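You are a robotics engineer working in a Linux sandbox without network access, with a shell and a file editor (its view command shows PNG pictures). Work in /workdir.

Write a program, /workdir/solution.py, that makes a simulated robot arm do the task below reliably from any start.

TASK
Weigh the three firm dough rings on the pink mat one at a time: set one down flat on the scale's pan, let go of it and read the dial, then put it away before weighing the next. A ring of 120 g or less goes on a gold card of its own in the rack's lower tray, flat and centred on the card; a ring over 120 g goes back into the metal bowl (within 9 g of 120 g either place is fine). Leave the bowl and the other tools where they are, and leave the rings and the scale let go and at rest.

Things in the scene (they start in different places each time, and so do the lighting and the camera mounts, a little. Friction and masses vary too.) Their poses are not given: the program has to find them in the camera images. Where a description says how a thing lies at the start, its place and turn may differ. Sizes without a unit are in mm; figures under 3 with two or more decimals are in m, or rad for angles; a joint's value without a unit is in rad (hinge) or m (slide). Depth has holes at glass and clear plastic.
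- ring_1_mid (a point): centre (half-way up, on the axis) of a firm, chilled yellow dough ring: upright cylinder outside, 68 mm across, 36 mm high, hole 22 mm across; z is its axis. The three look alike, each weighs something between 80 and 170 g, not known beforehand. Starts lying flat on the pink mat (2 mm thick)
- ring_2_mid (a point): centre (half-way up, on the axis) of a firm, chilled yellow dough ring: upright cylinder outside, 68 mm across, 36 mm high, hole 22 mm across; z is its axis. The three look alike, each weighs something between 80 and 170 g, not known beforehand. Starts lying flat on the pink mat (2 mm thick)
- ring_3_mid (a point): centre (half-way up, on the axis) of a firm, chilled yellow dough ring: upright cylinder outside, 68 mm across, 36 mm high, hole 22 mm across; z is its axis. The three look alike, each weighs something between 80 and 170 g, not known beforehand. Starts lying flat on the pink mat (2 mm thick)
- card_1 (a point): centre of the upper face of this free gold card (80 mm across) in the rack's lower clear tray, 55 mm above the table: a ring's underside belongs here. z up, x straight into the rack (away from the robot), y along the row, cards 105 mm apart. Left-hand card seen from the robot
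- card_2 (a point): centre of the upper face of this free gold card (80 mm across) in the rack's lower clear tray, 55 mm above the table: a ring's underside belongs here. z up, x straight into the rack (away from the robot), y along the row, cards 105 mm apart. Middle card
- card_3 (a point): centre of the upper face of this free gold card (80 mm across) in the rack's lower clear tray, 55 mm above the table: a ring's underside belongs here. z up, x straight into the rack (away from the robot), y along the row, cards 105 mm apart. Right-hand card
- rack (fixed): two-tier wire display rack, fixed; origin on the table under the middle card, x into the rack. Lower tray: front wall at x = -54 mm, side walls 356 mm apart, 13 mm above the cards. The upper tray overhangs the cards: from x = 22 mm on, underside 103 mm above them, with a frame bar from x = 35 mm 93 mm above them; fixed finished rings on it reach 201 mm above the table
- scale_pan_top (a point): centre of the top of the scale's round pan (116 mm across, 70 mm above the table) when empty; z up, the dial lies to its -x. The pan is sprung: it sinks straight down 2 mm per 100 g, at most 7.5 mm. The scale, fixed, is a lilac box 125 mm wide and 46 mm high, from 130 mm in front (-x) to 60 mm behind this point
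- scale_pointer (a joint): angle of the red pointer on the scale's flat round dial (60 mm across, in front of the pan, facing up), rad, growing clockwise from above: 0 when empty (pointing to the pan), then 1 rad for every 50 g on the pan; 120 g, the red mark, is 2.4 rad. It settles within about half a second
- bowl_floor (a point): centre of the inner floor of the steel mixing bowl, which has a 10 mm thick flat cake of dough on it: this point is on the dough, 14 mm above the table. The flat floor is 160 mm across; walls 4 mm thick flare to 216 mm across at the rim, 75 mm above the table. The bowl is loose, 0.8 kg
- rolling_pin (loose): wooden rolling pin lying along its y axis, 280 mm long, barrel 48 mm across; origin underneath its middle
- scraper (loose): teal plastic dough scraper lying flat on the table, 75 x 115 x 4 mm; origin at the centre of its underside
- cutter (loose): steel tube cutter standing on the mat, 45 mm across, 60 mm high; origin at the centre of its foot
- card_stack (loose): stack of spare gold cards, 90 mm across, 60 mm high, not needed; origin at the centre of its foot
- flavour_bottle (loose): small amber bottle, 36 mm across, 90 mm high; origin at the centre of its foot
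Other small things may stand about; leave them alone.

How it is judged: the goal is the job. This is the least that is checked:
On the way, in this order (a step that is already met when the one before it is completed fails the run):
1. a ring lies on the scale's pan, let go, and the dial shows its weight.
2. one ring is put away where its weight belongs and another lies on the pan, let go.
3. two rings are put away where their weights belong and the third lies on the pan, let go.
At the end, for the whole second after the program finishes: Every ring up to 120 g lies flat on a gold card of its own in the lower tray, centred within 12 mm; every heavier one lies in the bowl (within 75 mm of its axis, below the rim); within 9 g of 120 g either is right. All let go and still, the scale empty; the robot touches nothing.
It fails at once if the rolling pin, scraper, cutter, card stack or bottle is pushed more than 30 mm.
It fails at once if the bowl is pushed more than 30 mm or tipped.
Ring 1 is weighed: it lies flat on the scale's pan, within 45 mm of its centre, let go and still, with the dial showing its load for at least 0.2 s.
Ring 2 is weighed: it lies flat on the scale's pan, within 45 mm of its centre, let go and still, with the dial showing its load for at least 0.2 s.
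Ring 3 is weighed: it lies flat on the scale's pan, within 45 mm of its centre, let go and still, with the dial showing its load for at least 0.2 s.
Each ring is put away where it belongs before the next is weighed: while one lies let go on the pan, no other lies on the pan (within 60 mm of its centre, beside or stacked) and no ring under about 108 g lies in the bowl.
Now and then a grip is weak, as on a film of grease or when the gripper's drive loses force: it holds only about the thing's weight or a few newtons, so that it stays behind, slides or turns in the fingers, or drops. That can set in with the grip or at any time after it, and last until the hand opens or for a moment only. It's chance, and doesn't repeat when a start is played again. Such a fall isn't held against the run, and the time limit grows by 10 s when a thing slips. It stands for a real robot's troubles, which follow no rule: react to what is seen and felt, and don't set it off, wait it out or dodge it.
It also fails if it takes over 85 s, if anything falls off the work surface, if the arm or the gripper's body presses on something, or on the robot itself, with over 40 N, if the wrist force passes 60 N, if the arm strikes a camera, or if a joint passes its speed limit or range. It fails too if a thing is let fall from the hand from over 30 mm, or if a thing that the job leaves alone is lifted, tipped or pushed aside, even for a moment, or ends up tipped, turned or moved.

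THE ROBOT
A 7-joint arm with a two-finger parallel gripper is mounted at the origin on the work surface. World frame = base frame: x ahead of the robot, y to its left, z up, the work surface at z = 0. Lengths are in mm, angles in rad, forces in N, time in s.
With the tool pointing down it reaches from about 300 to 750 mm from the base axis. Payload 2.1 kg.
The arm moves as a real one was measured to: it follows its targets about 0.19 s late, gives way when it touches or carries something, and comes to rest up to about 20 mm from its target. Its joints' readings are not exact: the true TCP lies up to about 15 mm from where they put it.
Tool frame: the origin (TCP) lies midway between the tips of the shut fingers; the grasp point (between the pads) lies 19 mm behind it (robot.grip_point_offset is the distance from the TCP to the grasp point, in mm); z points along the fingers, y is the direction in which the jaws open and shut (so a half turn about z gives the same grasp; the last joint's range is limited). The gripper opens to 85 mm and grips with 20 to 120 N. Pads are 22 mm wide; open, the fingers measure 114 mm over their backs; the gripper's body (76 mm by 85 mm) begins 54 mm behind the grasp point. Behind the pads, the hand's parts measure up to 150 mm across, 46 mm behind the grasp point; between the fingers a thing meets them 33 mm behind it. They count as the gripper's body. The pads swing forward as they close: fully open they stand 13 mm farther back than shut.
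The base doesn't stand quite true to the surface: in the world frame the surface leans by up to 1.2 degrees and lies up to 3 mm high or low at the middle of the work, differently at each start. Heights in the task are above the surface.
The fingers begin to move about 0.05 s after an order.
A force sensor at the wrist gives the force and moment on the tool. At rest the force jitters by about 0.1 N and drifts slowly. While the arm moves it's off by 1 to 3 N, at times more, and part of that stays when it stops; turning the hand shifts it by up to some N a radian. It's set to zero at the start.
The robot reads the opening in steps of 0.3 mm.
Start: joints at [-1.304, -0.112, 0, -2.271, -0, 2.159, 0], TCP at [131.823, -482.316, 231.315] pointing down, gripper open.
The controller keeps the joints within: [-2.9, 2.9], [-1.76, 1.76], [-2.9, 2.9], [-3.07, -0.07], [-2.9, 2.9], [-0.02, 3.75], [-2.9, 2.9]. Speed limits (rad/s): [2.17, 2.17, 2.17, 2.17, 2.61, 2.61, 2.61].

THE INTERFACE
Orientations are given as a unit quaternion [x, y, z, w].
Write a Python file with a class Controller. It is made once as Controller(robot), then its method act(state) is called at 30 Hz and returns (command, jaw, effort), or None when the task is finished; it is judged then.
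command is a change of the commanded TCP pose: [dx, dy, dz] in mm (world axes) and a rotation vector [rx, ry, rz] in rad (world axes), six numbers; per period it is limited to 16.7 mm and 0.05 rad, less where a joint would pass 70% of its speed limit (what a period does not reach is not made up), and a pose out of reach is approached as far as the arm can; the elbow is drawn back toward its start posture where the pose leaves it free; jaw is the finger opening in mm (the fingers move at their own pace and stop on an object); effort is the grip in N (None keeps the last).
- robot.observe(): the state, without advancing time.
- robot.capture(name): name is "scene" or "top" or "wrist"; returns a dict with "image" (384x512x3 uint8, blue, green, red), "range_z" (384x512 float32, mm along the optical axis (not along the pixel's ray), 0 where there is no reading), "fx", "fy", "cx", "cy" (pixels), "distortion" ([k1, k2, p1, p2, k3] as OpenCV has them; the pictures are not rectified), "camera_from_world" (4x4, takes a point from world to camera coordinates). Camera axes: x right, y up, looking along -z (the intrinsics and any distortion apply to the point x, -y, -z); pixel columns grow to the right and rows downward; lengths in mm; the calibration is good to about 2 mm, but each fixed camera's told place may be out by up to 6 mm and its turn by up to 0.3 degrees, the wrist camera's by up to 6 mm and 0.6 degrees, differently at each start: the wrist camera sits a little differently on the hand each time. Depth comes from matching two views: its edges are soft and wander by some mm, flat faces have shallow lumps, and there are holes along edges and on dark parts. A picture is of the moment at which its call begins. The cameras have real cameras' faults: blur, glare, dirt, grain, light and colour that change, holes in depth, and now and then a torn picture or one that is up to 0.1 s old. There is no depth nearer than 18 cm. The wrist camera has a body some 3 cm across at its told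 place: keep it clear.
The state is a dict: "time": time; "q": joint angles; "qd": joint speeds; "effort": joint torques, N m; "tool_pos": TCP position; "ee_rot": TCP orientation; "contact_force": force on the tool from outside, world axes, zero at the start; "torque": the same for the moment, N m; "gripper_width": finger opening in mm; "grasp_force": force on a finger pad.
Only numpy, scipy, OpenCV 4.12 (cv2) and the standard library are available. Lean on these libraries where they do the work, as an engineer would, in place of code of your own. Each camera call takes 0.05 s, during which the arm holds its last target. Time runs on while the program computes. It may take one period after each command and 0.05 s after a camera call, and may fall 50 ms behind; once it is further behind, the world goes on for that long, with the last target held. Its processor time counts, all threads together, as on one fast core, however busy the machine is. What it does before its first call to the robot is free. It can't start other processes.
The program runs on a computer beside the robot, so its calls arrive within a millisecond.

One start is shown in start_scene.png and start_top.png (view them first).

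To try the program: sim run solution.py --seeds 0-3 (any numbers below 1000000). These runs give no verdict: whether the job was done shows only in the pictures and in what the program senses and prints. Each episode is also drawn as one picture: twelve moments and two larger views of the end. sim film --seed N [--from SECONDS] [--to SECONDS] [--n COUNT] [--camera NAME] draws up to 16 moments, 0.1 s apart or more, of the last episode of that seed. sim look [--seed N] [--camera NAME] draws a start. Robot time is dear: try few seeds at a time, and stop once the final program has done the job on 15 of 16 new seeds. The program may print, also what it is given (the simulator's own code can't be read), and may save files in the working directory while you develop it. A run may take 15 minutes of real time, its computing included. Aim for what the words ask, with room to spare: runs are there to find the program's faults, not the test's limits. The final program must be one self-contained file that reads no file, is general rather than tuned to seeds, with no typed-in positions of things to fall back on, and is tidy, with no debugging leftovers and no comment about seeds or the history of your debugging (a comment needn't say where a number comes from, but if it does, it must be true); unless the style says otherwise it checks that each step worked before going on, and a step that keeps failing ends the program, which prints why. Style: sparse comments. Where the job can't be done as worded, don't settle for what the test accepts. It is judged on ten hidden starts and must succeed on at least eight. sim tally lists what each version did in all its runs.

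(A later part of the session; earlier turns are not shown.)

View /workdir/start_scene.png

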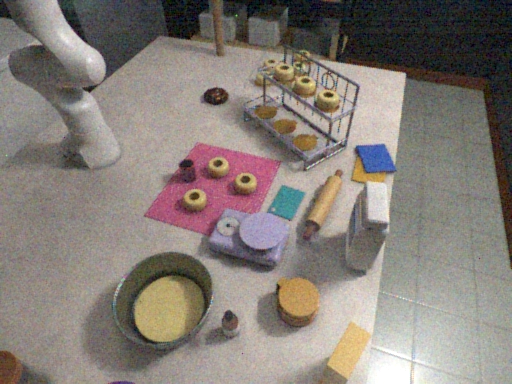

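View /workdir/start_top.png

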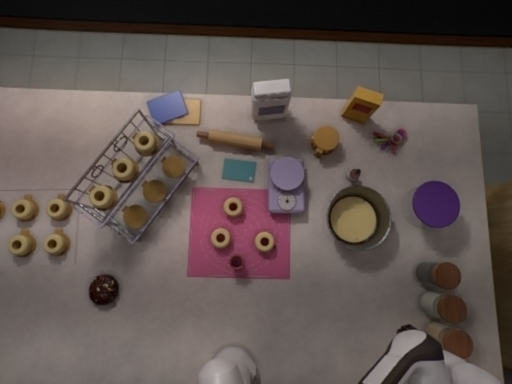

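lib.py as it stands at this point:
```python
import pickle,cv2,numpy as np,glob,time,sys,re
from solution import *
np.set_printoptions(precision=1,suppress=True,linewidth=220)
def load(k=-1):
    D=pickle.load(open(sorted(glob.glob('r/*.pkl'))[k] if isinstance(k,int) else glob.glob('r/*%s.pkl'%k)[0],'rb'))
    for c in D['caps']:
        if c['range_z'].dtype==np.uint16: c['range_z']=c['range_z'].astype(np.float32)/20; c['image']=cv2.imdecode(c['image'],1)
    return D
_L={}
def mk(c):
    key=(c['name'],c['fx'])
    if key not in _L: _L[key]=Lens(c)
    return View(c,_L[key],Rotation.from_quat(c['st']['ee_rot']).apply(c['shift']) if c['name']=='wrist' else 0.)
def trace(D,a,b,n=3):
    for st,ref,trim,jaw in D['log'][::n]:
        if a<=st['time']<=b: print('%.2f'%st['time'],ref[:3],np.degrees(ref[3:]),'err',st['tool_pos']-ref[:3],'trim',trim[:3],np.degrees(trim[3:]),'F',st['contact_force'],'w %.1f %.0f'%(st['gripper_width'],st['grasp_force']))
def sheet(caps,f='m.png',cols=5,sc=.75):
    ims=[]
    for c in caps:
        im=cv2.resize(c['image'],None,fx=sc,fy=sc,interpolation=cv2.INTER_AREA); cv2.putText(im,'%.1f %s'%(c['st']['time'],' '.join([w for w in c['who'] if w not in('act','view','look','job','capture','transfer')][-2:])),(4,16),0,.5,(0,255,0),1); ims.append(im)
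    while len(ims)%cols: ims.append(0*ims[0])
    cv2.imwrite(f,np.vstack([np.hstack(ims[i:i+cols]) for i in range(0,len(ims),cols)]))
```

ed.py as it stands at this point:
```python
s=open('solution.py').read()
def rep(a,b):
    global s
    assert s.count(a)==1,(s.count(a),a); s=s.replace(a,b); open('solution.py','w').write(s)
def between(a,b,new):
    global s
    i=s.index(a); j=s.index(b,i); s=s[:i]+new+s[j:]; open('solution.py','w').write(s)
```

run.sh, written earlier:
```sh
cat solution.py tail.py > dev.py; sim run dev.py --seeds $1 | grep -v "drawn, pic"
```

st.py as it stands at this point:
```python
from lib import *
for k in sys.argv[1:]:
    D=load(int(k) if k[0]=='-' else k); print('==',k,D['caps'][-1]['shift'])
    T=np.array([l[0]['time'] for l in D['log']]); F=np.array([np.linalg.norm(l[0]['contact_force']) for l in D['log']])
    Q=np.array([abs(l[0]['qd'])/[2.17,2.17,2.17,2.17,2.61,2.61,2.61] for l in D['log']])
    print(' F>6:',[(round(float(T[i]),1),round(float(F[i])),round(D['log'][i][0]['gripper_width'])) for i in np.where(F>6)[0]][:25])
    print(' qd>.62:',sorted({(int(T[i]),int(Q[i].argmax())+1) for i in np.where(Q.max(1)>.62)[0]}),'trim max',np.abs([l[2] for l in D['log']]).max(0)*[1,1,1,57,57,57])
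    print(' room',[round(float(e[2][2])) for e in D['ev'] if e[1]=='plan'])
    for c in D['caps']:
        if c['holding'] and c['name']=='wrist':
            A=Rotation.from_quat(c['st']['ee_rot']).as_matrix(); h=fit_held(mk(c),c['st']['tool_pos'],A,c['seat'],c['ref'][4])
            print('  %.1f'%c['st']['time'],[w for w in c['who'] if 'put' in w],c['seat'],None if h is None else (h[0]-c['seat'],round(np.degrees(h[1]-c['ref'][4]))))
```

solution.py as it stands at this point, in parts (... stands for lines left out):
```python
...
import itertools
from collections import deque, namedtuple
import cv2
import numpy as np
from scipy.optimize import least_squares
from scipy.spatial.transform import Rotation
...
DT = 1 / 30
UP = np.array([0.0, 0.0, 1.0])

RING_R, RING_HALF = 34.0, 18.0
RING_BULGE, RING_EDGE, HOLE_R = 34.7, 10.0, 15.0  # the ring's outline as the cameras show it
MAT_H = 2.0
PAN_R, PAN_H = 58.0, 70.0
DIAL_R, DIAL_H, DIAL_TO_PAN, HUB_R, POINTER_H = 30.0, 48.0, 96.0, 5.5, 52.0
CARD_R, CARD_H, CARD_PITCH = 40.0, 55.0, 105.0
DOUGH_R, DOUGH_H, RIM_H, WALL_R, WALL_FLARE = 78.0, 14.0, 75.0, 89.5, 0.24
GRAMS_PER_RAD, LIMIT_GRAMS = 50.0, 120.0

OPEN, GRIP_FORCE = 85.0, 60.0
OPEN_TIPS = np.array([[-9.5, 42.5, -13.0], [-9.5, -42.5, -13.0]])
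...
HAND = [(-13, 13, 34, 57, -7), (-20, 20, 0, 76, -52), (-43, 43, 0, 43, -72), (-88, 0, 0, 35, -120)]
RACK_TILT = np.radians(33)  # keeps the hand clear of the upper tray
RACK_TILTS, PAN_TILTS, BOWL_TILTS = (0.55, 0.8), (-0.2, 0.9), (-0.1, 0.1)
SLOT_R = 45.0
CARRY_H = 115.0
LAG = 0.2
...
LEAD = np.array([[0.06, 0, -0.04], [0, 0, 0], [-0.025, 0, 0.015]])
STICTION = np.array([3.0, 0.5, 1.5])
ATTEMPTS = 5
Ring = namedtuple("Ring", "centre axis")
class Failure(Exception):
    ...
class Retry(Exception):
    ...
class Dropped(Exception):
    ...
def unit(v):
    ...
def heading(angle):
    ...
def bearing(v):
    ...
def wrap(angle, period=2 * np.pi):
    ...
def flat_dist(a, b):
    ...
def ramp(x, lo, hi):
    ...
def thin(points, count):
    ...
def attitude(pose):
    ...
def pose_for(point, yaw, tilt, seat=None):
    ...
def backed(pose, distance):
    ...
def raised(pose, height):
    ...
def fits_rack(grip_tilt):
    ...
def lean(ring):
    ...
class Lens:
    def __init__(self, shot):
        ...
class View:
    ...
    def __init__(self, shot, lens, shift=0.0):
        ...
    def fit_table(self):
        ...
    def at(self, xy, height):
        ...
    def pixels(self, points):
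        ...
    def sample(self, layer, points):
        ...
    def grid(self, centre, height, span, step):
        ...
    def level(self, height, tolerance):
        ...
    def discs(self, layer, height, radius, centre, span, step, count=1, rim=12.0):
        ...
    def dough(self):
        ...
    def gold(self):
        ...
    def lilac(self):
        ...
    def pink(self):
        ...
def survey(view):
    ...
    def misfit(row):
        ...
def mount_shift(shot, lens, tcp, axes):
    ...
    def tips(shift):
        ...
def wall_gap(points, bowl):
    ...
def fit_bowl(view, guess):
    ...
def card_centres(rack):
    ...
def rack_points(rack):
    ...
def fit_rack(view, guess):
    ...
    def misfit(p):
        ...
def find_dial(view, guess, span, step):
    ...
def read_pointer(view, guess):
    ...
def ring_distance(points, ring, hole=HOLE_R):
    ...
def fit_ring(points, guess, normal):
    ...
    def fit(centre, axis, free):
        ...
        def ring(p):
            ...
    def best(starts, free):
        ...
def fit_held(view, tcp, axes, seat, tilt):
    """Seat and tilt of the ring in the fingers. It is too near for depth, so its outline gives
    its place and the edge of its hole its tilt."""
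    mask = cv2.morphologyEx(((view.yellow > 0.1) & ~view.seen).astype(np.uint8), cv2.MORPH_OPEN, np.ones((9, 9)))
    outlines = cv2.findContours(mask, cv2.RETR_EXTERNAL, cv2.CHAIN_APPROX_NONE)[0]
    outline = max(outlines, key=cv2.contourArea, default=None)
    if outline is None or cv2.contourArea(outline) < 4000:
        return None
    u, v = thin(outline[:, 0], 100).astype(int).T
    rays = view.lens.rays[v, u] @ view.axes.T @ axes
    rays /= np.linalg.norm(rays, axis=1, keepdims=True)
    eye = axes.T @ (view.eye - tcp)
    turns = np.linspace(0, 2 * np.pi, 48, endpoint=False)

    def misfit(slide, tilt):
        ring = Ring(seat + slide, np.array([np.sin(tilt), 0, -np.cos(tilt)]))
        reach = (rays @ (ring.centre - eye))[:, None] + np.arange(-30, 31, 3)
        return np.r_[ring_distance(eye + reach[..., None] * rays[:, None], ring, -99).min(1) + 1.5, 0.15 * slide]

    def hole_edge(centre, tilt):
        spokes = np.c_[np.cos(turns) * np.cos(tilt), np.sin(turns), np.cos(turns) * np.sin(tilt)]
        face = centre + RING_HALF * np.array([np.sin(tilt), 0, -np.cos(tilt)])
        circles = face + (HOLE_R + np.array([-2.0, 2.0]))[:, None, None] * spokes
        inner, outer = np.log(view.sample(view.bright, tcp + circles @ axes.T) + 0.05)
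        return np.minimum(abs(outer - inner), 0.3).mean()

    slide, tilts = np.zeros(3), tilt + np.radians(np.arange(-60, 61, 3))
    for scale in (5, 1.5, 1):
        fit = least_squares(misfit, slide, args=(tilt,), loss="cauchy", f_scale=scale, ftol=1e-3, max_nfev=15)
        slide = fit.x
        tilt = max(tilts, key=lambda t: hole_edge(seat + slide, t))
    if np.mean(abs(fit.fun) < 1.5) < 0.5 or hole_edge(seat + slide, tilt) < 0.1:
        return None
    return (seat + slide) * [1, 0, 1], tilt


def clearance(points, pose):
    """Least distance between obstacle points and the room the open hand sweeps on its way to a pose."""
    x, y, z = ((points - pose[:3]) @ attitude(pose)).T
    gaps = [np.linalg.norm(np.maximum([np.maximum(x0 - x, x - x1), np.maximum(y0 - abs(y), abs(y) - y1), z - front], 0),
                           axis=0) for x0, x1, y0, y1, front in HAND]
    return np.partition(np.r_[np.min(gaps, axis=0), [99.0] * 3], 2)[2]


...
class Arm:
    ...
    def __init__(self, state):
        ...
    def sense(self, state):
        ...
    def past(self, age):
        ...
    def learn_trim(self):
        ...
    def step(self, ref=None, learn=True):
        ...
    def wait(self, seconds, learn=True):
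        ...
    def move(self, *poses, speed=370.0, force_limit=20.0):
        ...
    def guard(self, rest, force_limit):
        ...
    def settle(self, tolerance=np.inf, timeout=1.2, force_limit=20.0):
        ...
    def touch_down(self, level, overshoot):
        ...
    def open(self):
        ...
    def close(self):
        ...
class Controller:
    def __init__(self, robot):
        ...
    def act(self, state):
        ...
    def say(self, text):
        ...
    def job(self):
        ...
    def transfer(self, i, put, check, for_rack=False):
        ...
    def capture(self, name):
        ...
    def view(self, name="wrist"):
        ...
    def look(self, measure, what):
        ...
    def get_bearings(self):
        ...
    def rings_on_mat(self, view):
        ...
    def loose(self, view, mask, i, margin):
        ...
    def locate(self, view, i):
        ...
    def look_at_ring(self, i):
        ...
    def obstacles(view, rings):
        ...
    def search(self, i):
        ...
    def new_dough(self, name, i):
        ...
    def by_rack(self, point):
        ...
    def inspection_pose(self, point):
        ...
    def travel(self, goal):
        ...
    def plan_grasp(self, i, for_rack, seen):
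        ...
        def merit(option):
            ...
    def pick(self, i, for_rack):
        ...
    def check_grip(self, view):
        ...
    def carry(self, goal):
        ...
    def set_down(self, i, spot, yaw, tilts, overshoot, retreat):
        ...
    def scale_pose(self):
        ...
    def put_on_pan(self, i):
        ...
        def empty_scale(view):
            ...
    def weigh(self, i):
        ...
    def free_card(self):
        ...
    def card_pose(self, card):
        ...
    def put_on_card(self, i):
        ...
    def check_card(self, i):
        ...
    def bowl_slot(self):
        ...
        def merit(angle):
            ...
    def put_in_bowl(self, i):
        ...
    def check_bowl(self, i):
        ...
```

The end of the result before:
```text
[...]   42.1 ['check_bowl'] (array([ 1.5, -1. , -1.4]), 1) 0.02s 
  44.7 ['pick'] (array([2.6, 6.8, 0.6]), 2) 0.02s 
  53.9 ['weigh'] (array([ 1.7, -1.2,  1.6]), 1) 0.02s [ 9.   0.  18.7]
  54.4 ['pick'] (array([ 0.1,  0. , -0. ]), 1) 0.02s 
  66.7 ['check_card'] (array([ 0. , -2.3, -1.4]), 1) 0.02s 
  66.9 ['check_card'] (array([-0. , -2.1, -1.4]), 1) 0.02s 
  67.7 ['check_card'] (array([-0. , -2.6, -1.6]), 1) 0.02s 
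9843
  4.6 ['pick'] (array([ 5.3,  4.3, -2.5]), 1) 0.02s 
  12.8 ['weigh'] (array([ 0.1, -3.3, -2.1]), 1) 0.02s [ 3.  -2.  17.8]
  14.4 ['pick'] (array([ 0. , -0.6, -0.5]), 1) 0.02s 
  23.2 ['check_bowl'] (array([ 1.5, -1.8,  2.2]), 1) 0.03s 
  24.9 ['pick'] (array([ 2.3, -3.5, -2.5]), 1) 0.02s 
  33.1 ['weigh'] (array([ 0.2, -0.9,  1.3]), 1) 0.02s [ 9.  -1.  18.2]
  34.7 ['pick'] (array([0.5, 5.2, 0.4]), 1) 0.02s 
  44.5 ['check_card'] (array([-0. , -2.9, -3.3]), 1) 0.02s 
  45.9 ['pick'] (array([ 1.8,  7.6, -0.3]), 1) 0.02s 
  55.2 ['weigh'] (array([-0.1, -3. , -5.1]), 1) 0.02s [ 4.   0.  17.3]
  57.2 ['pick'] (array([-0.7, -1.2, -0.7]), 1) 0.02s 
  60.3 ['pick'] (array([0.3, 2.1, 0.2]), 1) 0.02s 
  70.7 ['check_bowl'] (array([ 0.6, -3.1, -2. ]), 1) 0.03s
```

```bash
cd /workdir; cat > t3.py <<'E'
from lib import *
ims=[]
for key in sys.argv[1:]:
    D=load(key)
    for c in D['caps']:
        if not(c['holding'] and c['name']=='wrist'): continue
        v=mk(c); A=Rotation.from_quat(c['st']['ee_rot']).as_matrix(); tcp=c['st']['tool_pos']; gt=c.get('gt',c['ref'][4]); h=fit_held(v,tcp,A,c['seat'],gt)
        im=cv2.convertScaleAbs(v.image,alpha=1.5); m=((v.yellow>.1)&~v.seen).astype(np.uint8); m=cv2.morphologyEx(m,cv2.MORPH_OPEN,np.ones((9,9)))
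        cv2.drawContours(im,cv2.findContours(m,0,1)[0],-1,(255,0,0),1)
        T=np.linspace(0,6.28,24)
        for (s,t),col in (((c['seat'],gt),(0,255,0)),)+(((h,(0,0,255)),) if h else ()):
            P=s+18*np.array([np.sin(t),0,-np.cos(t)])+15*np.c_[np.cos(T)*np.cos(t),np.sin(T),np.cos(T)*np.sin(t)]
            for p in v.pixels(tcp+P@A.T)[0]: cv2.circle(im,tuple(int(round(x)) for x in p),0,col,-1)
        im=cv2.resize(im[150:360,170:390],None,fx=1.5,fy=1.5); cv2.putText(im,'%s %.1f %s'%(key,c['st']['time'],h and ((h[0]-c['seat']).round()[[0,2]],round(np.degrees(h[1]-gt)))),(2,14),0,.5,(0,255,255),1); ims.append(im)
while len(ims)%6: ims.append(0*ims[0])
cv2.imwrite('m.png',np.vstack([np.hstack(ims[i:i+6]) for i in range(0,len(ims),6)]))
E
python3 t3.py 8006 9839 9843
```

View /workdir/m.png

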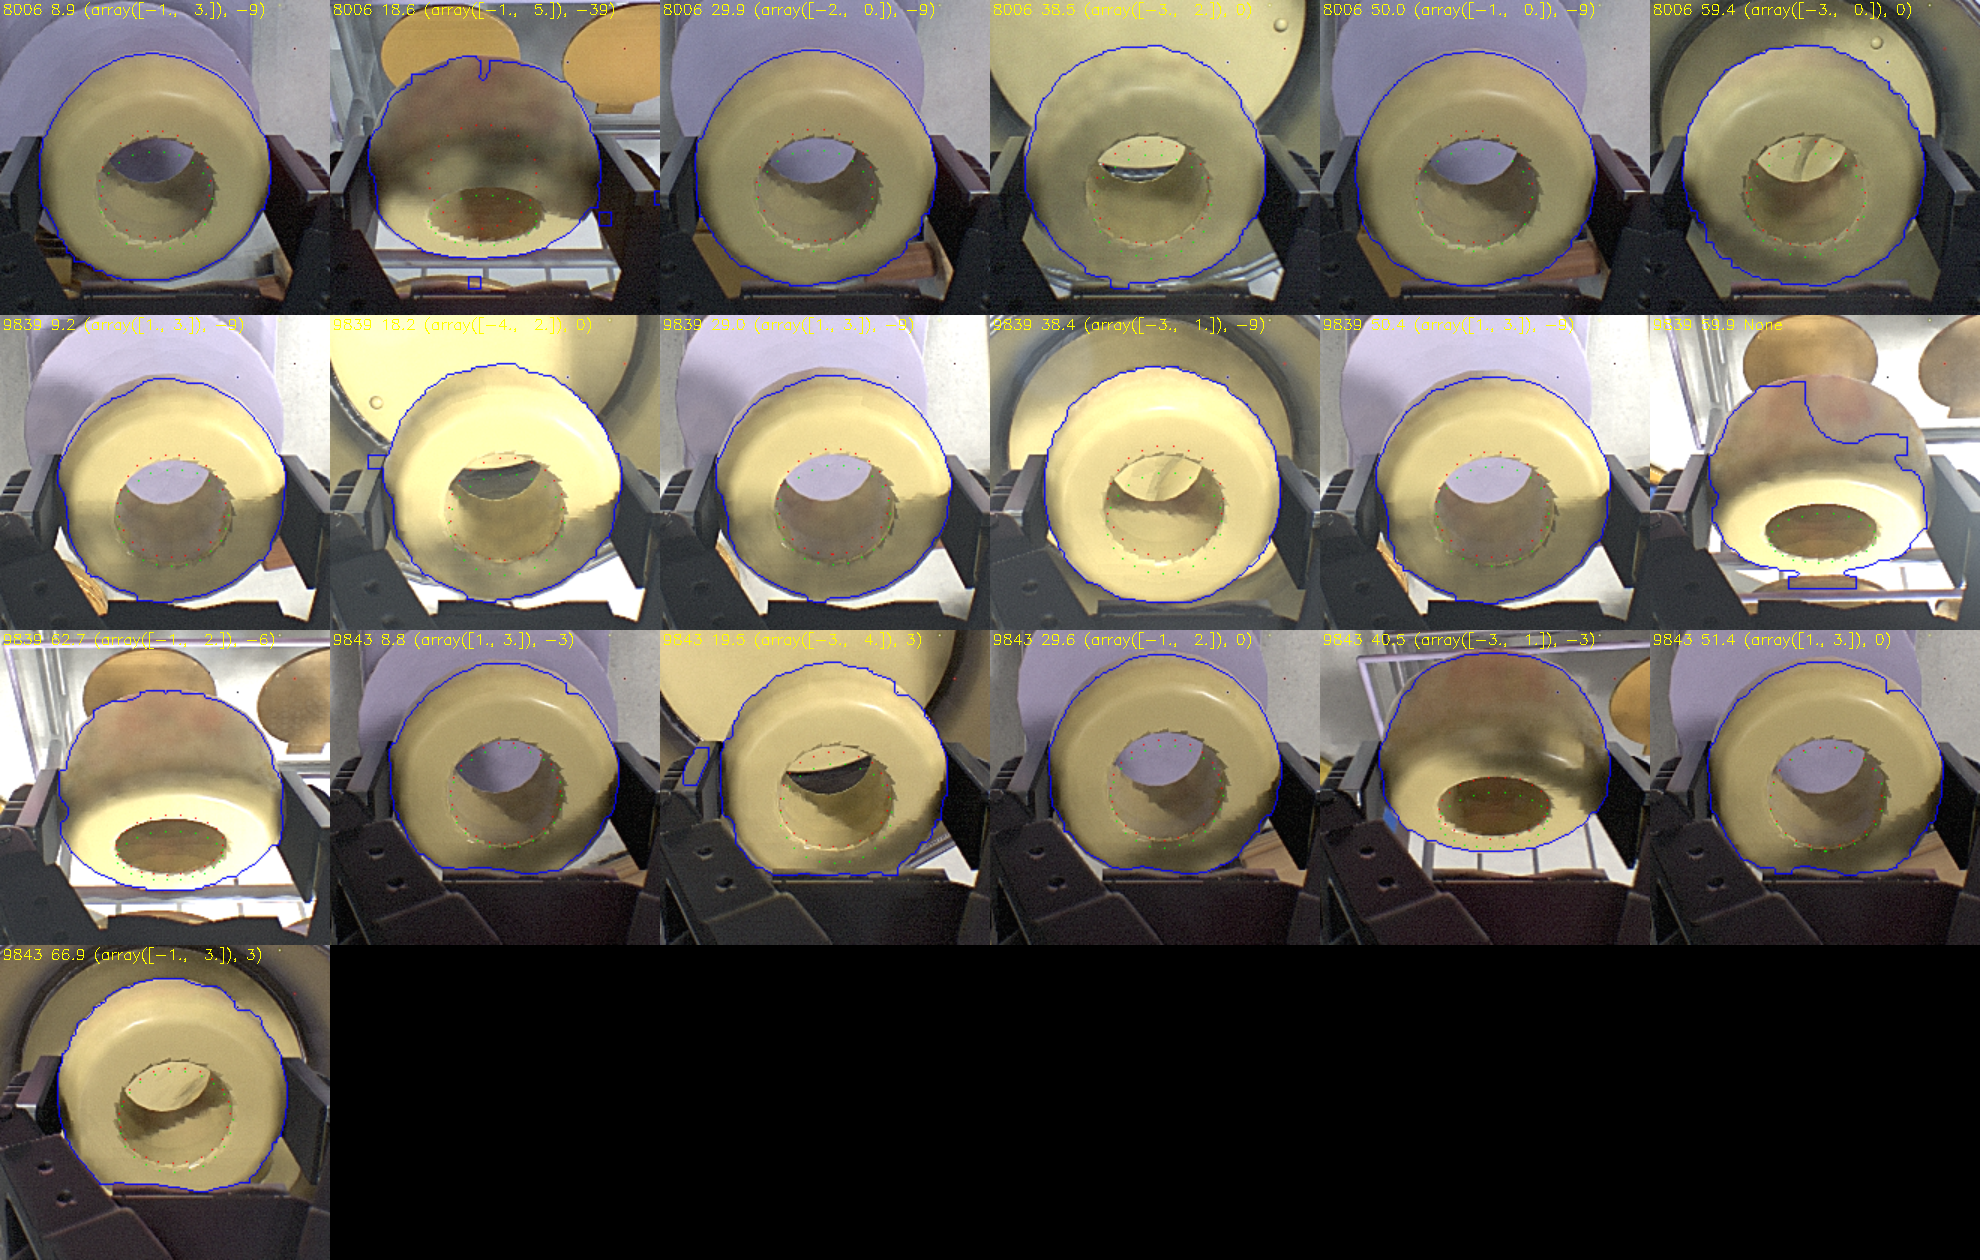

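```bash
cd /workdir; python3 - <<'E'
from ed import *
between("    slide, tilts = np.zeros(3)","def clearance",'''    def fit_slide(tilt):
        slide = np.zeros(3)
        for scale in (5, 1):
            fit = least_squares(misfit, slide, args=(tilt,), loss="cauchy", f_scale=scale, ftol=1e-3, max_nfev=15)
            slide = fit.x
        return seat + slide, np.mean(abs(fit.fun) < 1.5)

    centre, share = fit_slide(tilt)
    changes = np.radians(np.arange(-60, 61, 3))
    edges = np.array([hole_edge(centre, tilt + change) for change in changes])
    if edges.max() > 1.5 * edges[abs(changes) < 0.22].max():
        tilt += changes[edges.argmax()]
        centre, share = fit_slide(tilt)
    return (centre * [1, 0, 1], tilt) if share > 0.5 else None


''')
rep("(view.yellow > 0.1) & ~view.seen","(view.yellow > 0.07) & ~view.seen")
rep("np.array([-2.0, 2.0])","np.array([-1.5, 2.5])")
rep("30.0, 48.0, 96.0","30.0, 48.0, 93.0")
E
sed -i "s/c\['seat'\],c\['ref'\]\[4\])/c['seat'],c.get('gt',c['ref'][4]))/; s/h\[1\]-c\['ref'\]\[4\]/h[1]-c.get('gt',c['ref'][4])/" st.py
python3 st.py 8006 9838 9839 9843 | grep put_; sh run.sh 2; sh run.sh 4;  python3 st.py -2 -1
```

```text
  8.9 ['put_on_pan'] [ -1.7   0.  -13.5] (array([-1. , -0. ,  1.4]), 0)
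  18.6 ['put_on_card'] [ -1.9   0.  -13. ] (array([-2.8, -0. , -4.3]), 0)
  29.9 ['put_on_pan'] [ -3.6  -0.  -16.2] (array([-1.5,  0. , -1.1]), 0)
  38.5 ['put_in_bowl'] [ -2.8   0.  -18.6] (array([-3.2,  0. ,  0.9]), 0)
  50.0 ['put_on_pan'] [ -3.7  -0.  -16.5] (array([-0.9,  0. , -1.3]), 0)
  59.4 ['put_in_bowl'] [ -3.    0.  -18.6] (array([-3.2,  0. , -0.4]), 0)
  8.9 ['put_on_pan'] [ -1.3   0.  -13.7] (array([-0. , -0. ,  0.7]), 0)
  18.3 ['put_in_bowl'] [ -1.3   0.  -17.6] (array([-4.8,  0. ,  1.2]), 0)
  28.8 ['put_on_pan'] [ -3.9  -0.  -16.2] (array([1.1, 0. , 1.1]), 0)
  38.6 ['put_in_bowl'] [ -1.2   0.  -17.5] (array([-4.9,  0. , -0.4]), 0)
  50.8 ['put_on_pan'] [ -0.8   0.  -12.9] (array([ 2.3, -0. ,  1.7]), 0)
  59.9 ['put_in_bowl'] [ -0.9   0.  -17.1] (array([-2.7, -0. , -0.4]), 0)
  9.2 ['put_on_pan'] [ -1.9  -0.  -13.5] (array([0.8, 0. , 1.5]), 0)
  18.2 ['put_in_bowl'] [ -2.8  -0.  -18.6] (array([-3.8,  0. ,  1.2]), 0)
  29.0 ['put_on_pan'] [ -4.2   0.  -15.8] (array([ 0.5, -0. ,  1.6]), 0)
  38.4 ['put_in_bowl'] [ -2.9  -0.  -18.6] (array([-2.7,  0. , -0.1]), 0)
  50.4 ['put_on_pan'] [ -3.9  -0.  -16.1] (array([0.4, 0. , 0.7]), 0)
  59.9 ['put_on_card'] [ -1.9   0.  -13. ] (array([-1.1,  0. , -1.4]), 0)
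  62.7 ['put_on_card'] [ -1.9   0.  -13. ] (array([-3. , -0. , -2.4]), 0)
  8.8 ['put_on_pan'] [ -2.2  -0.  -13. ] (array([0.8, 0. , 2.4]), 0)
  19.5 ['put_in_bowl'] [  1.7  -0.  -14.9] (array([-2.7,  0. ,  2.8]), 0)
  29.6 ['put_on_pan'] [ -3.4   0.  -14.4] (array([-1.3, -0. ,  1.6]), 0)
  40.5 ['put_on_card'] [ -3.5   0.  -14.2] (array([-3. , -0. ,  0.4]), 0)
  51.4 ['put_on_pan'] [ -3.8  -0.  -16.4] (array([0.8, 0. , 1.9]), 0)
  66.9 ['put_in_bowl'] [ -0.9  -0.  -16. ] (array([-0.4,  0. ,  2.6]), 0)
seed 2: ran (73.93 s, 0.23 s of it while the program computed)
  peaks (forces smoothed over 0.04 s; joint_speed as a share of its limit): {'wrist_N': 7.76, 'joint_speed': 0.69}
  printed:
    r/1799223333_20348.pkl
     12.3 s  ring 1 weighs 149 g
     21.2 s  ring 1 lies in the bowl, 43 mm off its axis
     32.6 s  ring 2 weighs 130 g
     42.0 s  ring 2 lies in the bowl, 47 mm off its axis
     53.4 s  ring 3 weighs 117 g
     64.1 s  ring 3 does not lie as it should
     72.5 s  ring 3 lies on card 3, 3.0 mm off its centre
     72.5 s  all three rings are weighed and put away
1 run
seed 4: ran (68.45 s, 0.1 s of it while the program computed)
  peaks (forces smoothed over 0.04 s; joint_speed as a share of its limit): {'wrist_N': 7.52, 'joint_speed': 0.7}
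  printed:
    r/1799223449_22505.pkl
     12.2 s  ring 1 weighs 123 g
     16.7 s  ring 1 slipped out of the fingers
     28.4 s  ring 1 lies in the bowl, 47 mm off its axis
     39.1 s  ring 3 weighs 115 g
     50.1 s  ring 3 lies on card 3, 5.5 mm off its centre
     61.6 s  ring 2 weighs 98 g
     67.2 s  giving up: the arm does not follow its targets
1 run
== -2 [-4.4  0.3 -1.6]
 F>6: [(6.2, 12, 67), (26.3, 24, 67), (40.6, 8, 67), (46.5, 8, 65), (66.9, 11, 67)]
 qd>.62: [(58, 3), (60, 1), (63, 1), (64, 1), (68, 1), (71, 1)] trim max [10.7 43.  10.8  1.8  1.3  6.5]
 room [20, 23, 83, 43, 33, 34, 86, 86, 47, 52, 69, 69, 17, 12]
  8.4 ['put_on_pan'] [  0.9  -0.  -15.7] (array([-0.3,  0. ,  2.7]), 0)
  17.6 ['put_in_bowl'] [  2.3  -0.  -14.9] (array([-3.3,  0. ,  1.7]), 0)
  28.5 ['put_on_pan'] [ -0.    0.  -13.6] (array([-0.6, -0. ,  2.4]), 0)
  38.3 ['put_in_bowl'] [  3.2  -0.  -14.8] (array([-2.9,  0. ,  0.9]), 0)
  49.3 ['put_on_pan'] [  0.3  -0.  -15.8] (array([-0.5,  0. ,  2.3]), 0)
  60.4 ['put_on_card'] [ -1.    0.  -11.7] (array([-0.9, -0. , -1.3]), 0)
  68.4 ['put_on_card'] [ -1.1  -0.  -11.6] (array([ 0.4,  0. , -2.3]), 0)
== -1 [ 1.3 -0.7 -5.6]
 F>6: [(6.2, 9, 67), (26.8, 9, 65), (33.1, 9, 67), (55.2, 12, 69)]
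 qd>.62: [(43, 3), (44, 3), (66, 3), (67, 3)] trim max [17.1 50.8 18.2  5.6  2.5  9.5]
 room [27, 22, 99, 46, 99, 99, 32, 32, 99, 99, 22, 25, 99, 99]
  8.3 ['put_on_pan'] [  0.2  -0.  -15.8] (array([-1.8,  0. ,  0.7]), 0)
  24.6 ['put_in_bowl'] [  3.9  -0.  -15. ] (array([-5.1,  0. , -0.2]), 0)
  35.2 ['put_on_pan'] [ -0.9  -0.  -14.1] (array([-1.7,  0. ,  3. ]), 0)
  45.8 ['put_on_card'] [ -1.   -0.  -11.6] (array([-3.3,  0. , -4.4]), 0)
  57.5 ['put_on_pan'] [  1.4  -0.  -15.7] (array([0.3, 0. , 1.3]), 0)
```

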